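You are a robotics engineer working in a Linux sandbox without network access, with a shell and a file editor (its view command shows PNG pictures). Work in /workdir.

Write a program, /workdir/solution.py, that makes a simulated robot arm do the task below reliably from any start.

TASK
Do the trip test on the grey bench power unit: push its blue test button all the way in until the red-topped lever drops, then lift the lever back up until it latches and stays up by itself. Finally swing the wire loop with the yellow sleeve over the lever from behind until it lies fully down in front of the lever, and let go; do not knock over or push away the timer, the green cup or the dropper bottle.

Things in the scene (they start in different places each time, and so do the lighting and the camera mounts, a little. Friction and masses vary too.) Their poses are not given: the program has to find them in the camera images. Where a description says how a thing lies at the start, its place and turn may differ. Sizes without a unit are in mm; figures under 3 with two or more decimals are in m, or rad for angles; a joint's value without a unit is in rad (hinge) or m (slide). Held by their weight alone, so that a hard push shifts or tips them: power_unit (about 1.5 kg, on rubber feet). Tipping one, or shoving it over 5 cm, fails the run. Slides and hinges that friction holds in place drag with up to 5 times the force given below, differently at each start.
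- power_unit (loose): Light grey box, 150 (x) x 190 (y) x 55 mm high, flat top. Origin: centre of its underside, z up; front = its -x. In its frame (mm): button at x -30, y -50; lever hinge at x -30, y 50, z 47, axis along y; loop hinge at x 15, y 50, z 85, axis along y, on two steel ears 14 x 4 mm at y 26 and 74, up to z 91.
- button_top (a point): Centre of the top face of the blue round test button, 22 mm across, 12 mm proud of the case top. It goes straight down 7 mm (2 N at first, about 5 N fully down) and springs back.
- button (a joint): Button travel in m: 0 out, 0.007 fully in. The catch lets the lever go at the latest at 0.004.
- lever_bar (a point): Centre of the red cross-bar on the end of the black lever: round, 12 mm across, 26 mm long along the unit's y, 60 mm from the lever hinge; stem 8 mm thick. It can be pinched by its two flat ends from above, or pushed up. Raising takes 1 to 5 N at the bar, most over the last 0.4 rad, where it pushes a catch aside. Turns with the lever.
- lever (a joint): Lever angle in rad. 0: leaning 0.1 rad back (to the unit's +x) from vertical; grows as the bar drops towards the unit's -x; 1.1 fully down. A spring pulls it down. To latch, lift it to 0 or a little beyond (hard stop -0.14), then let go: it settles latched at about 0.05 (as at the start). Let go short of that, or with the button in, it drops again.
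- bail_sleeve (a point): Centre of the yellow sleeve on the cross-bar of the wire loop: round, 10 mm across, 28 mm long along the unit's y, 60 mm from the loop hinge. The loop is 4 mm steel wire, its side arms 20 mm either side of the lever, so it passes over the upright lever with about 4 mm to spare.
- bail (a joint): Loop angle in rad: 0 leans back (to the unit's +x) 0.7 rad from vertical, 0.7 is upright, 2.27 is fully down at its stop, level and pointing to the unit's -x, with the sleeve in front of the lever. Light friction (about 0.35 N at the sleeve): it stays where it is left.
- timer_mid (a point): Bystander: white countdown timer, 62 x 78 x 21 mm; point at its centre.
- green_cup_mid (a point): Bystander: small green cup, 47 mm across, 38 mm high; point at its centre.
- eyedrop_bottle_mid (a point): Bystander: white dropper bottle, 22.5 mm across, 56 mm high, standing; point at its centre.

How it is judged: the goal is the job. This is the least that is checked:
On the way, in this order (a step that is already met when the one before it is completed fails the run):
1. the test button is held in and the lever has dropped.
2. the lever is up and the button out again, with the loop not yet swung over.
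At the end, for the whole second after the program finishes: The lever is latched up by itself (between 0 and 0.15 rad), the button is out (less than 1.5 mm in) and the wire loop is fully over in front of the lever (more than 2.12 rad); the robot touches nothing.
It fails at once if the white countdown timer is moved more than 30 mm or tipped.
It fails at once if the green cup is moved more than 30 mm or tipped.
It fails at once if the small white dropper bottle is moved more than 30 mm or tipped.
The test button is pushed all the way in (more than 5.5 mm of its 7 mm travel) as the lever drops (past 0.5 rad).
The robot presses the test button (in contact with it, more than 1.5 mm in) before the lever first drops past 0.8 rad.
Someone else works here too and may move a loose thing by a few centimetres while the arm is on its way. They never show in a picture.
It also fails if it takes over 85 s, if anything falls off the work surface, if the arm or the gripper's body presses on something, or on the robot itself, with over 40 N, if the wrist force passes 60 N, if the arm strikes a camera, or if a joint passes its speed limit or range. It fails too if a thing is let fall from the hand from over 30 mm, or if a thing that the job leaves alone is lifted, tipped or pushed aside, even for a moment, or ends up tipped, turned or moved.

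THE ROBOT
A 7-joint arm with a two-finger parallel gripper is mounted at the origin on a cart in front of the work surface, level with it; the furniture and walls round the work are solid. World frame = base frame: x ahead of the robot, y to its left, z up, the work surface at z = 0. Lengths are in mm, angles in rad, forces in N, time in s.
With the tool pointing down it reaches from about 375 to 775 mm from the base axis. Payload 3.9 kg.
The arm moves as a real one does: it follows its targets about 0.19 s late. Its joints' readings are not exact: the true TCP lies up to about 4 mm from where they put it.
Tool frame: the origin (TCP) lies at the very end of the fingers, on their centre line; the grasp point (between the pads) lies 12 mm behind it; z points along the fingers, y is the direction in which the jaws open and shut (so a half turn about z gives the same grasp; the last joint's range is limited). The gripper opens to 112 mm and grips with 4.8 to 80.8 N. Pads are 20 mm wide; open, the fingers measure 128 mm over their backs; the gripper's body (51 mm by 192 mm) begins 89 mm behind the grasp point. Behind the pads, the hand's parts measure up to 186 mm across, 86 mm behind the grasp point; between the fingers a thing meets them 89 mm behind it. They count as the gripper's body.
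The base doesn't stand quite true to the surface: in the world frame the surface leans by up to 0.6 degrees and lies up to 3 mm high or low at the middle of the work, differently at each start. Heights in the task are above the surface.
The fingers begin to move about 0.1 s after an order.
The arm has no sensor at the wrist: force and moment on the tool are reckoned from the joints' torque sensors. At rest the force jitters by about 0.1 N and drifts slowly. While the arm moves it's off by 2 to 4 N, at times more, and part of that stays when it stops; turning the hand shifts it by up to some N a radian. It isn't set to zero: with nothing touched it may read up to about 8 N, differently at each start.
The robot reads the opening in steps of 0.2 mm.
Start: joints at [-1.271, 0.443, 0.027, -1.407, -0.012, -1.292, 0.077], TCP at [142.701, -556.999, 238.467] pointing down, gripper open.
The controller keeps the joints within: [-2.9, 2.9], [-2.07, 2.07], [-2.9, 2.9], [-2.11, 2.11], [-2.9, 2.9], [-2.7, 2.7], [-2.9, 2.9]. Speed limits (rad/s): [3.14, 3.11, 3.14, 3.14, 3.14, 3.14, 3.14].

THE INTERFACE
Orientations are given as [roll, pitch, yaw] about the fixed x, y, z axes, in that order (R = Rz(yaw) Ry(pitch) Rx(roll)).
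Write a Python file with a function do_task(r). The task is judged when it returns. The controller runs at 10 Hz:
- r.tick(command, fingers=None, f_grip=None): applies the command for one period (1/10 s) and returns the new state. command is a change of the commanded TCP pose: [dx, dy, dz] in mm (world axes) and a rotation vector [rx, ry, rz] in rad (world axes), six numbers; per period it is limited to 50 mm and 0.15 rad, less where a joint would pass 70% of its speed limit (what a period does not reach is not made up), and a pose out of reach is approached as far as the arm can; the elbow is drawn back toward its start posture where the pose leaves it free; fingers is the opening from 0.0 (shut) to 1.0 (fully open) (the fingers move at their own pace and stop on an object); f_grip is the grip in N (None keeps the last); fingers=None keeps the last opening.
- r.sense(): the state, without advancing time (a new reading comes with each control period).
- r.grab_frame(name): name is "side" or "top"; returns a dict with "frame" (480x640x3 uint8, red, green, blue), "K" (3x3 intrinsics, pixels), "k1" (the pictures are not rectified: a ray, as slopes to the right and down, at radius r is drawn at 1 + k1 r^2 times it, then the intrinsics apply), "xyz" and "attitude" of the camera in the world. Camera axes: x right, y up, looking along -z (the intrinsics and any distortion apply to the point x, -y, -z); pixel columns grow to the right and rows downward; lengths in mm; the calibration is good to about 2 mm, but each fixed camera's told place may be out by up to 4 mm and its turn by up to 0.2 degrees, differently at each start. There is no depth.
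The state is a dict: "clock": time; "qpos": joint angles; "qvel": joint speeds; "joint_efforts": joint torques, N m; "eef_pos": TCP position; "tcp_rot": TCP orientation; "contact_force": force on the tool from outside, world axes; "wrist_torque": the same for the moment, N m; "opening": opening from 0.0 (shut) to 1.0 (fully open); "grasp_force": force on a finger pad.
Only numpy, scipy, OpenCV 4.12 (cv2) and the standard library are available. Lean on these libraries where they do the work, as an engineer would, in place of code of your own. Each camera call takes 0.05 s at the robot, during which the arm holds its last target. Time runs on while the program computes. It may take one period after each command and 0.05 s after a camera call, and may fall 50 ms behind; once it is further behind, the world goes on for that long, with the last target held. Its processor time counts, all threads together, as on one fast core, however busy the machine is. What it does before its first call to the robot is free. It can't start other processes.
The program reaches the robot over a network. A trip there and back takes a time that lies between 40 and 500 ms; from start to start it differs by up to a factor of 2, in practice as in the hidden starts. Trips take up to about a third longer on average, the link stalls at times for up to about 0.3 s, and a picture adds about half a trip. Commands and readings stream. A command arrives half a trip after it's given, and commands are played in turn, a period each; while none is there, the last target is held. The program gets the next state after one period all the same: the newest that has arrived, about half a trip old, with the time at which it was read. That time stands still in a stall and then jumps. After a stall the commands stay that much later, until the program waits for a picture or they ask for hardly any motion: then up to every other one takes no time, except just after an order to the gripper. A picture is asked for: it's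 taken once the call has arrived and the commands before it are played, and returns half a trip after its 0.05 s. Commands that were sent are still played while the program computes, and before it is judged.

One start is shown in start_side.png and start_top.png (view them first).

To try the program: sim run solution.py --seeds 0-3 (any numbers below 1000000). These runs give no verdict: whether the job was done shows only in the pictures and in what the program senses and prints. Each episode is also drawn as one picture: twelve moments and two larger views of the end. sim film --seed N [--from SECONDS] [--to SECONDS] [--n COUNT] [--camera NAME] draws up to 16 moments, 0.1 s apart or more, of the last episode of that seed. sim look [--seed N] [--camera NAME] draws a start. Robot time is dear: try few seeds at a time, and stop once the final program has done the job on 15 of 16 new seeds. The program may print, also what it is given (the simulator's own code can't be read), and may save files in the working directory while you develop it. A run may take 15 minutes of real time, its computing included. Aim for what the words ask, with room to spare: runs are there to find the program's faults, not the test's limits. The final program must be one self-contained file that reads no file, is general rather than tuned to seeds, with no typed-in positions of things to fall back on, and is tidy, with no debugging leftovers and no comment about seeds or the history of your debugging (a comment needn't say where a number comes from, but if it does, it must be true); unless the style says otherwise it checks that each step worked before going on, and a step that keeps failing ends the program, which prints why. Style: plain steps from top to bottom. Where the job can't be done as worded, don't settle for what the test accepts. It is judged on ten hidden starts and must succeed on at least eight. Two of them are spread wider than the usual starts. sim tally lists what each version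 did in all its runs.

View /workdir/start_side.png

View /workdir/start_top.png

```bash
cd /workdir; ls -la; sim --help; sim run --help; sim look --help; sim film --help; nproc; python3 -V
```

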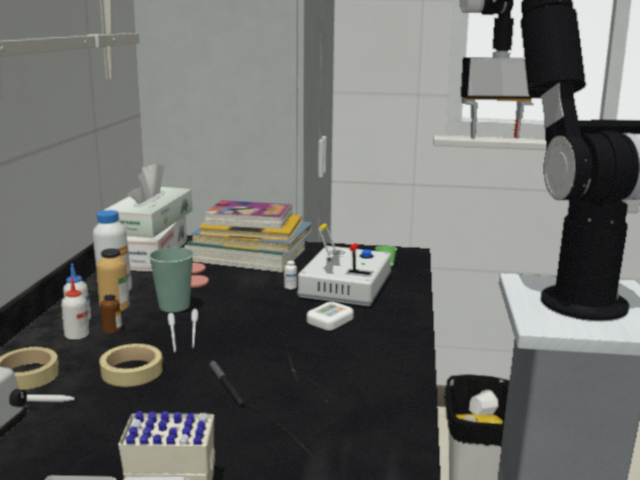

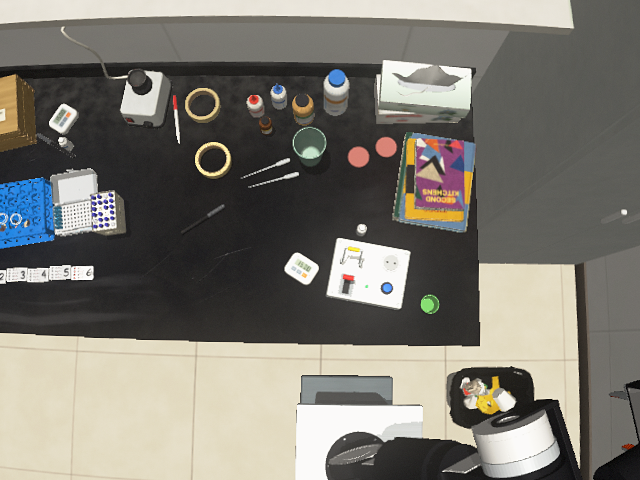

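```text
total 800
drwxr-xr-x  3 agent agent   4096 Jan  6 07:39 .
drwxr-xr-x 23 root  root    4096 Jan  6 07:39 ..
drwxr-xr-x  2 agent agent   4096 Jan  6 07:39 pics
-rw-r--r--  1 agent agent 389029 Jan  1  1970 start_side.png
-rw-r--r--  1 agent agent 415401 Jan  1  1970 start_top.png
usage: sim [-h] {run,look,film,tally} ...

positional arguments:
  {run,look,film,tally}

options:
  -h, --help            show this help message and exit
usage: sim run [-h] [--seeds SEEDS] [--film] program

positional arguments:
  program

options:
  -h, --help     show this help message and exit
  --seeds SEEDS
  --film
usage: sim look [-h] [--seed SEED] [--camera CAMERA]

options:
  -h, --help       show this help message and exit
  --seed SEED
  --camera CAMERA
usage: sim film [-h] [--seed SEED] [--from START] [--to STOP] [--n N]
                [--camera CAMERA]

options:
  -h, --help       show this help message and exit
  --seed SEED
  --from START
  --to STOP
  --n N
  --camera CAMERA
4
Python 3.13.15
```

```bash
cd /workdir; mkdir -p d; cat > cap.py <<'E'
import numpy as np, pickle, time, os
def do_task(r):
    s=r.sense(); print(s)
    out=[]
    for n in ("top","side","top","side"):
        f=r.grab_frame(n); out.append(f); print(n,{k:v for k,v in f.items() if k!='frame'}, r.sense()['clock'])
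    i=len(os.listdir('d'))
    pickle.dump(out,open('d/cap_%d.pk'%(time.time()*1000),'wb'))
E
sim run cap.py --seeds 0-1; ls d pics; for s in 2 3 4 5; do sim look --seed $s; done
```

```text
seed 0: ran (2.2 s)
  peaks (forces smoothed over 0.04 s; joint_speed as a share of its limit): {'wrist_N': 0.04, 'joint_speed': 0.0}
  printed:
    {'clock': 0.0, 'qpos': array([-1.27111646,  0.44351298,  0.02752075, -1.40802014, -0.01209986,
           -1.2916505 ,  0.07703582]), 'qvel': array([-0.00340082, -0.00137902, -0.00285767,  0.00060465,  0.00177897,
            0.00392796,  0.00036237]), 'joint_efforts': array([ -1.40863901, -34.10046156,  -2.68148025,  14.30766743,
            -1.38454314,   0.30406757,   0.09449443]), 'eef_pos': array([ 142.67331238, -556.62832882,  237.83788089]), 'tcp_rot': array([-3.14152114e+00,  1.43384471e-03, -1.31994218e+00]), 'contact_force': array([ 1.84273916,  1.50369579, -2.38868166]), 'wrist_torque': array([ 0.25828205, -0.20140585,  0.07173987]), 'grasp_force': 0.0, 'opening': 1.0000089206066012}
    top {'K': array([[547.99023339,   0.        , 326.20058256],
           [  0.        , 547.99023339, 237.72382846],
           [  0.        ,   0.        ,   1.        ]]), 'k1': -0.13908253528923237, 'xyz': array([ 323.25250238,   97.77781924, 1404.64095106]), 'attitude': array([ 0.17300079,  0.00311086, -1.56677399])} 0.1667
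    side {'K': array([[686.59581819,   0.        , 314.95461342],
           [  0.        , 686.59581819, 242.51988784],
           [  0.        ,   0.        ,   1.        ]]), 'k1': -0.0813383999655229, 'xyz': array([ 349.73132584, 1333.79612825,  514.52174906]), 'attitude': array([ 1.26384069,  0.0151695 , -3.00285018])} 0.3833
    top {'K': array([[547.99023339,   0.        , 326.20058256],
           [  0.        , 547.99023339, 237.72382846],
           [  0.        ,   0.        ,   1.        ]]), 'k1': -0.13908253528923237, 'xyz': array([ 323.25250238,   97.77781924, 1404.64095106]), 'attitude': array([ 0.17300079,  0.00311086, -1.56677399])} 0.6
    side {'K': array([[686.59581819,   0.        , 314.95461342],
           [  0.        , 686.59581819, 242.51988784],
           [  0.        ,   0.        ,   1.        ]]), 'k1': -0.0813383999655229, 'xyz': array([ 349.73132584, 1333.79612825,  514.52174906]), 'attitude': array([ 1.26384069,  0.0151695 , -3.00285018])} 0.8333
seed 1: ran (2.02 s)
  peaks (forces smoothed over 0.04 s; joint_speed as a share of its limit): {'wrist_N': 0.02, 'joint_speed': 0.0}
  printed:
    {'clock': 0.0, 'qpos': array([-1.27110506,  0.44353608,  0.02748145, -1.40804213, -0.01209736,
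           -1.29158789,  0.07699044]), 'qvel': array([-0.0028244 , -0.00011756,  0.00353505,  0.00257772,  0.00200826,
            0.00268711,  0.00130515]), 'joint_efforts': array([ 8.59444049e-01, -3.36077237e+01, -1.09370628e+00,  1.25923746e+01,
           -4.98116419e-01, -3.81802601e-01,  3.41067738e-03]), 'eef_pos': array([ 142.66296236, -556.63945891,  237.81806881]), 'tcp_rot': array([-3.14153345e+00,  1.41579748e-03, -1.31992135e+00]), 'contact_force': array([-0.3391367 , -2.88661806, -0.65515998]), 'wrist_torque': array([-0.01668026, -0.00174151, -0.01303145]), 'grasp_force': 0.0, 'opening': 1.0000089206066012}
    top {'K': array([[547.99023339,   0.        , 326.20058256],
           [  0.        , 547.99023339, 237.72382846],
           [  0.        ,   0.        ,   1.        ]]), 'k1': -0.13908253528923237, 'xyz': array([ 336.84948547,   94.91673022, 1400.54855164]), 'attitude': array([ 0.14027372, -0.00589634, -1.58993681])} 0.1417
    side {'K': array([[686.59581819,   0.        , 314.95461342],
           [  0.        , 686.59581819, 242.51988784],
           [  0.        ,   0.        ,   1.        ]]), 'k1': -0.0813383999655229, 'xyz': array([ 371.54603284, 1342.12986569,  528.42172571]), 'attitude': array([ 1.24683837e+00,  5.02299160e-05, -3.01860615e+00])} 0.3167
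    top {'K': array([[547.99023339,   0.        , 326.20058256],
           [  0.        , 547.99023339, 237.72382846],
           [  0.        ,   0.        ,   1.        ]]), 'k1': -0.13908253528923237, 'xyz': array([ 336.84948547,   94.91673022, 1400.54855164]), 'attitude': array([ 0.14027372, -0.00589634, -1.58993681])} 0.5083
    side {'K': array([[686.59581819,   0.        , 314.95461342],
           [  0.        , 686.59581819, 242.51988784],
           [  0.        ,   0.        ,   1.        ]]), 'k1': -0.0813383999655229, 'xyz': array([ 371.54603284, 1342.12986569,  528.42172571]), 'attitude': array([ 1.24683837e+00,  5.02299160e-05, -3.01860615e+00])} 0.6833
2 run
d:
cap_1799221248893.pk
cap_1799221248963.pk

pics:
picture: /workdir/pics/look_1.png
picture: /workdir/pics/look_2.png
picture: /workdir/pics/look_3.png
picture: /workdir/pics/look_4.png
```

```bash
cd /workdir; ls pics; python3 -c "
import pickle,glob,cv2,numpy as np
rows=[]
for p in sorted(glob.glob('d/cap*')):
    o=pickle.load(open(p,'rb'))
    cv2.imwrite(p+'.png',np.hstack([o[0]['frame'],o[1]['frame']])[...,::-1])
    print(np.abs(o[0]['frame'].astype(int)-o[2]['frame']).mean())
print(cv2.imread('pics/look_1.png').shape)
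a=cv2.imread('start_top.png')[210:330,280:450];b=cv2.imread('start_side.png')[210:330,260:430]
cv2.imwrite('z.png',np.vstack([cv2.resize(x,None,fx=6,fy=6,interpolation=cv2.INTER_CUBIC) for x in (a,b)]))
"
```

View /workdir/z.png

View /workdir/pics/look_1.png

```text
look_1.png
look_2.png
look_3.png
look_4.png
1.1805132378472223
1.123439670138889
(480, 640, 3)
```

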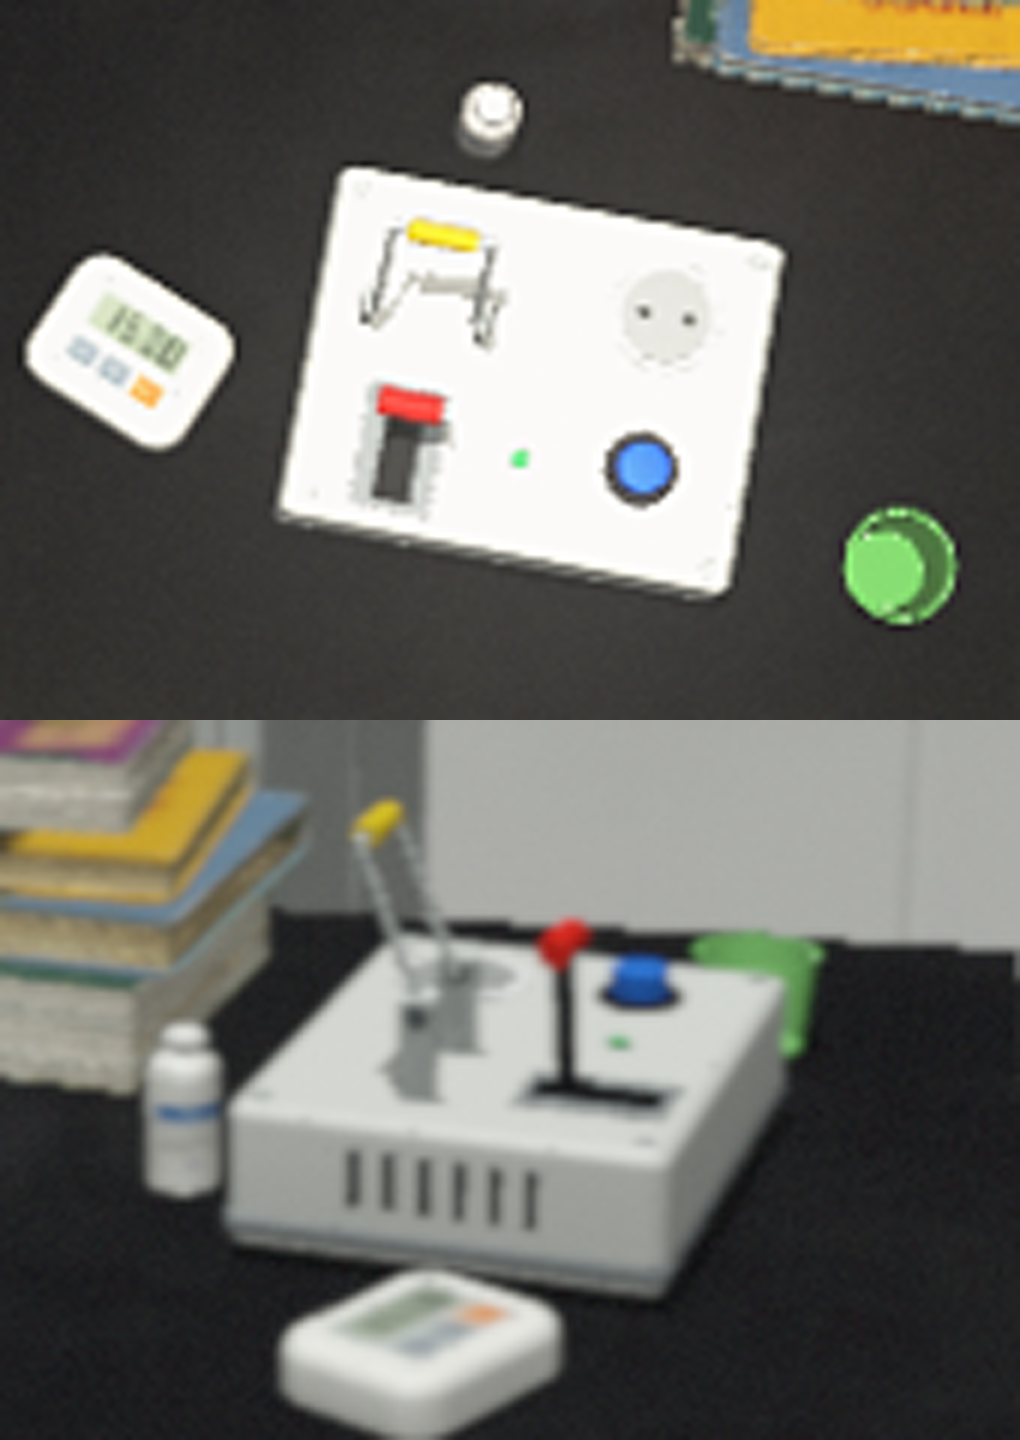

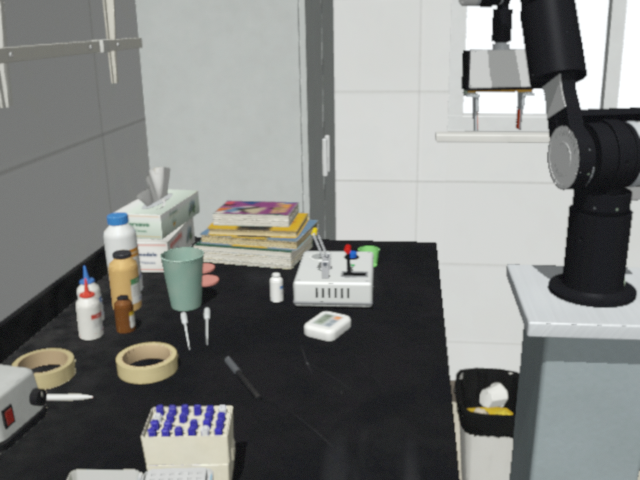

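```bash
cd /workdir; rm pics/*; for s in 0 1 2 3 4 5 6 7 8 9 10 11; do p=$(sim look --seed $s --camera top | awk '{print $2}'); cp $p d/top_$s.png;p=$(sim look --seed $s --camera side | awk '{print $2}'); cp $p d/side_$s.png; done; python3 -c "
import cv2,numpy as np
t=[cv2.resize(cv2.imread(f'd/top_{s}.png')[170:370,250:500],None,fx=1.6,fy=1.6) for s in range(12)]
u=[cv2.resize(cv2.imread(f'd/side_{s}.png')[190:350,230:480],None,fx=1.6,fy=1.6) for s in range(12)]
cv2.imwrite('z.png',np.vstack([np.hstack(x[i:i+4]) for i in (0,4,8) for x in (t,u)]))
"
```

View /workdir/z.png

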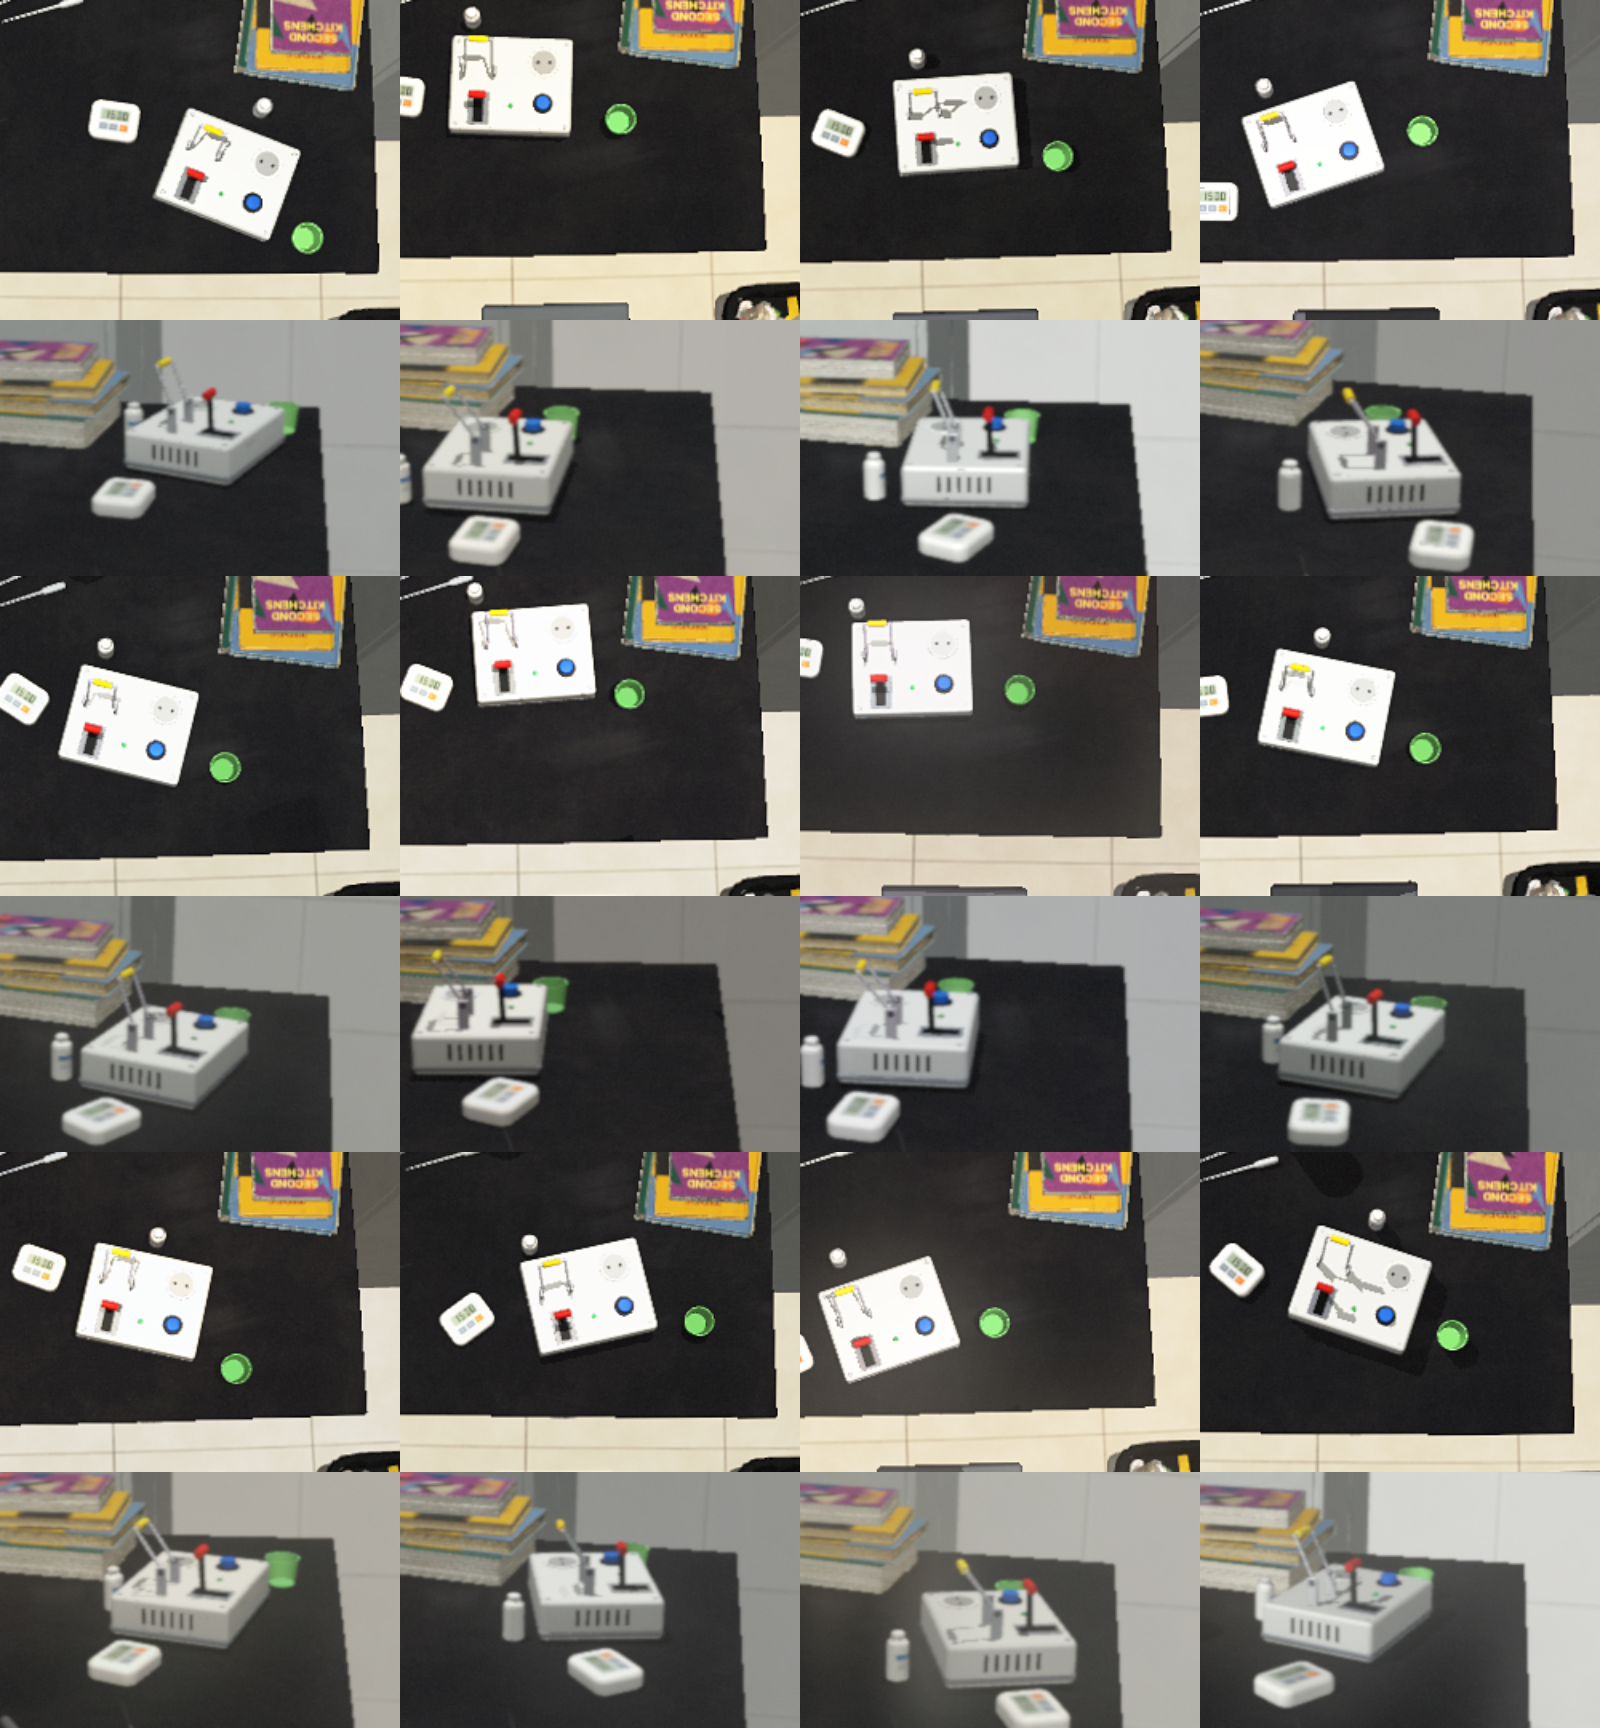

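```bash
cd /workdir; cat > col.py <<'E'
import cv2,numpy as np
H={'red':(0,10),'blue':(110,10),'yel':(27,5)}
ims=[]
for cam,roi in (('top',np.s_[170:370,250:500]),('side',np.s_[190:350,230:480])):
  t=[]
  for s in range(12):
    im=cv2.imread(f'd/{cam}_{s}.png')[roi]; hsv=cv2.cvtColor(im,cv2.COLOR_BGR2HSV).astype(int)
    o=(im*0.3).astype('u1')
    for k,(h,w) in H.items():
        m=(abs((hsv[...,0]-h+90)%180-90)<=w)&(hsv[...,1]>120)&(hsv[...,2]>70)
        o[m]={'red':(0,0,255),'blue':(255,100,0),'yel':(0,255,255)}[k]
        n,l,st,c=cv2.connectedComponentsWithStats(m.astype('u1'))
        if s in(0,1,5,11): print(cam,s,k,[(st[i,4].item(),c[i].round().tolist(),np.median(hsv[l==i],0).tolist()) for i in range(1,n) if st[i,4]>10])
    t.append(cv2.resize(o,None,fx=1.6,fy=1.6))
  ims.append(t)
cv2.imwrite('z.png',np.vstack([np.hstack(x[i:i+4]) for i in (0,4,8) for x in ims]))
E
python3 col.py
```

View /workdir/z.png

```text
top 0 red [(14, [204.0, 27.0], [171.5, 137.5, 193.0]), (55, [122.0, 109.0], [1.0, 216.0, 236.0])]
top 0 blue [(71, [158.0, 126.0], [108.0, 201.0, 234.0])]
top 0 yel [(78, [221.0, 10.0], [22.0, 215.0, 240.0]), (12, [225.0, 15.0], [22.0, 186.5, 246.0]), (31, [193.0, 16.0], [23.0, 148.0, 212.0]), (478, [182.0, 36.0], [22.0, 214.0, 240.0]), (45, [133.0, 81.0], [28.0, 226.0, 252.0])]
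top 1 red [(17, [191.0, 14.0], [8.0, 142.0, 219.0]), (49, [48.0, 59.0], [2.0, 225.0, 247.0])]
top 1 blue [(73, [89.0, 64.0], [107.0, 190.0, 241.0])]
top 1 yel [(12, [173.0, 2.0], [24.0, 144.0, 249.0]), (21, [183.0, 3.0], [22.0, 154.0, 223.0]), (22, [210.0, 5.0], [23.0, 220.0, 249.0]), (466, [173.0, 23.0], [23.0, 219.0, 246.0]), (11, [193.0, 10.0], [23.0, 161.0, 251.0]), (49, [49.0, 23.0], [28.0, 235.0, 255.0]), (90, [245.0, 192.0], [23.0, 216.0, 239.0])]
top 5 red [(11, [194.0, 24.0], [7.0, 139.0, 203.0]), (48, [64.0, 55.0], [1.0, 205.0, 252.0])]
top 5 blue [(65, [103.0, 56.0], [106.0, 181.0, 253.0])]
top 5 yel [(95, [212.0, 10.0], [22.0, 214.0, 239.0]), (31, [183.0, 13.0], [23.0, 142.0, 204.0]), (462, [174.0, 33.0], [22.0, 214.0, 240.0]), (11, [178.0, 20.0], [23.0, 133.0, 241.0]), (44, [61.0, 22.0], [29.0, 211.5, 255.0]), (26, [247.0, 197.0], [23.0, 214.0, 222.0])]
top 11 red [(18, [198.0, 32.0], [90.0, 139.5, 198.0]), (48, [77.0, 85.0], [1.0, 221.5, 220.5])]
top 11 blue [(77, [116.0, 101.0], [108.0, 204.0, 242.0])]
top 11 yel [(86, [218.0, 12.0], [22.0, 219.0, 240.0]), (28, [221.0, 15.0], [22.0, 205.0, 248.0]), (33, [190.0, 21.0], [22.0, 148.0, 209.0]), (448, [178.0, 40.0], [22.0, 217.0, 240.0]), (43, [87.0, 55.0], [28.0, 238.0, 253.0])]
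side 0 red [(38, [130.0, 46.0], [1.0, 192.0, 163.5])]
side 0 blue [(54, [152.0, 54.0], [108.0, 193.0, 144.0])]
side 0 yel [(211, [55.0, 35.0], [23.0, 184.0, 194.0]), (28, [102.0, 26.0], [26.0, 182.5, 193.5]), (48, [17.0, 49.0], [22.0, 143.5, 141.0]), (42, [12.0, 57.0], [22.0, 132.0, 156.5])]
side 1 red [(68, [71.0, 59.0], [1.0, 200.0, 165.5])]
side 1 blue [(78, [83.0, 65.0], [107.0, 190.0, 149.0])]
side 1 yel [(201, [52.0, 25.0], [22.0, 185.0, 208.0]), (24, [17.0, 39.0], [22.0, 152.0, 162.0]), (38, [30.0, 44.0], [26.0, 178.5, 199.0]), (29, [14.0, 48.0], [22.0, 136.0, 168.0])]
side 5 red [(47, [62.0, 52.0], [1.0, 196.0, 159.0])]
side 5 blue [(62, [69.0, 58.0], [109.0, 197.5, 135.0])]
side 5 yel [(246, [55.0, 24.0], [23.0, 184.0, 197.0]), (60, [20.0, 37.0], [24.0, 164.5, 154.5]), (16, [6.0, 47.0], [22.0, 145.5, 136.5])]
side 11 red [(42, [94.0, 57.0], [1.0, 139.5, 168.5])]
side 11 blue [(55, [117.0, 66.0], [110.0, 146.0, 192.0])]
side 11 yel [(53, [63.0, 36.0], [26.0, 150.0, 190.0])]
```

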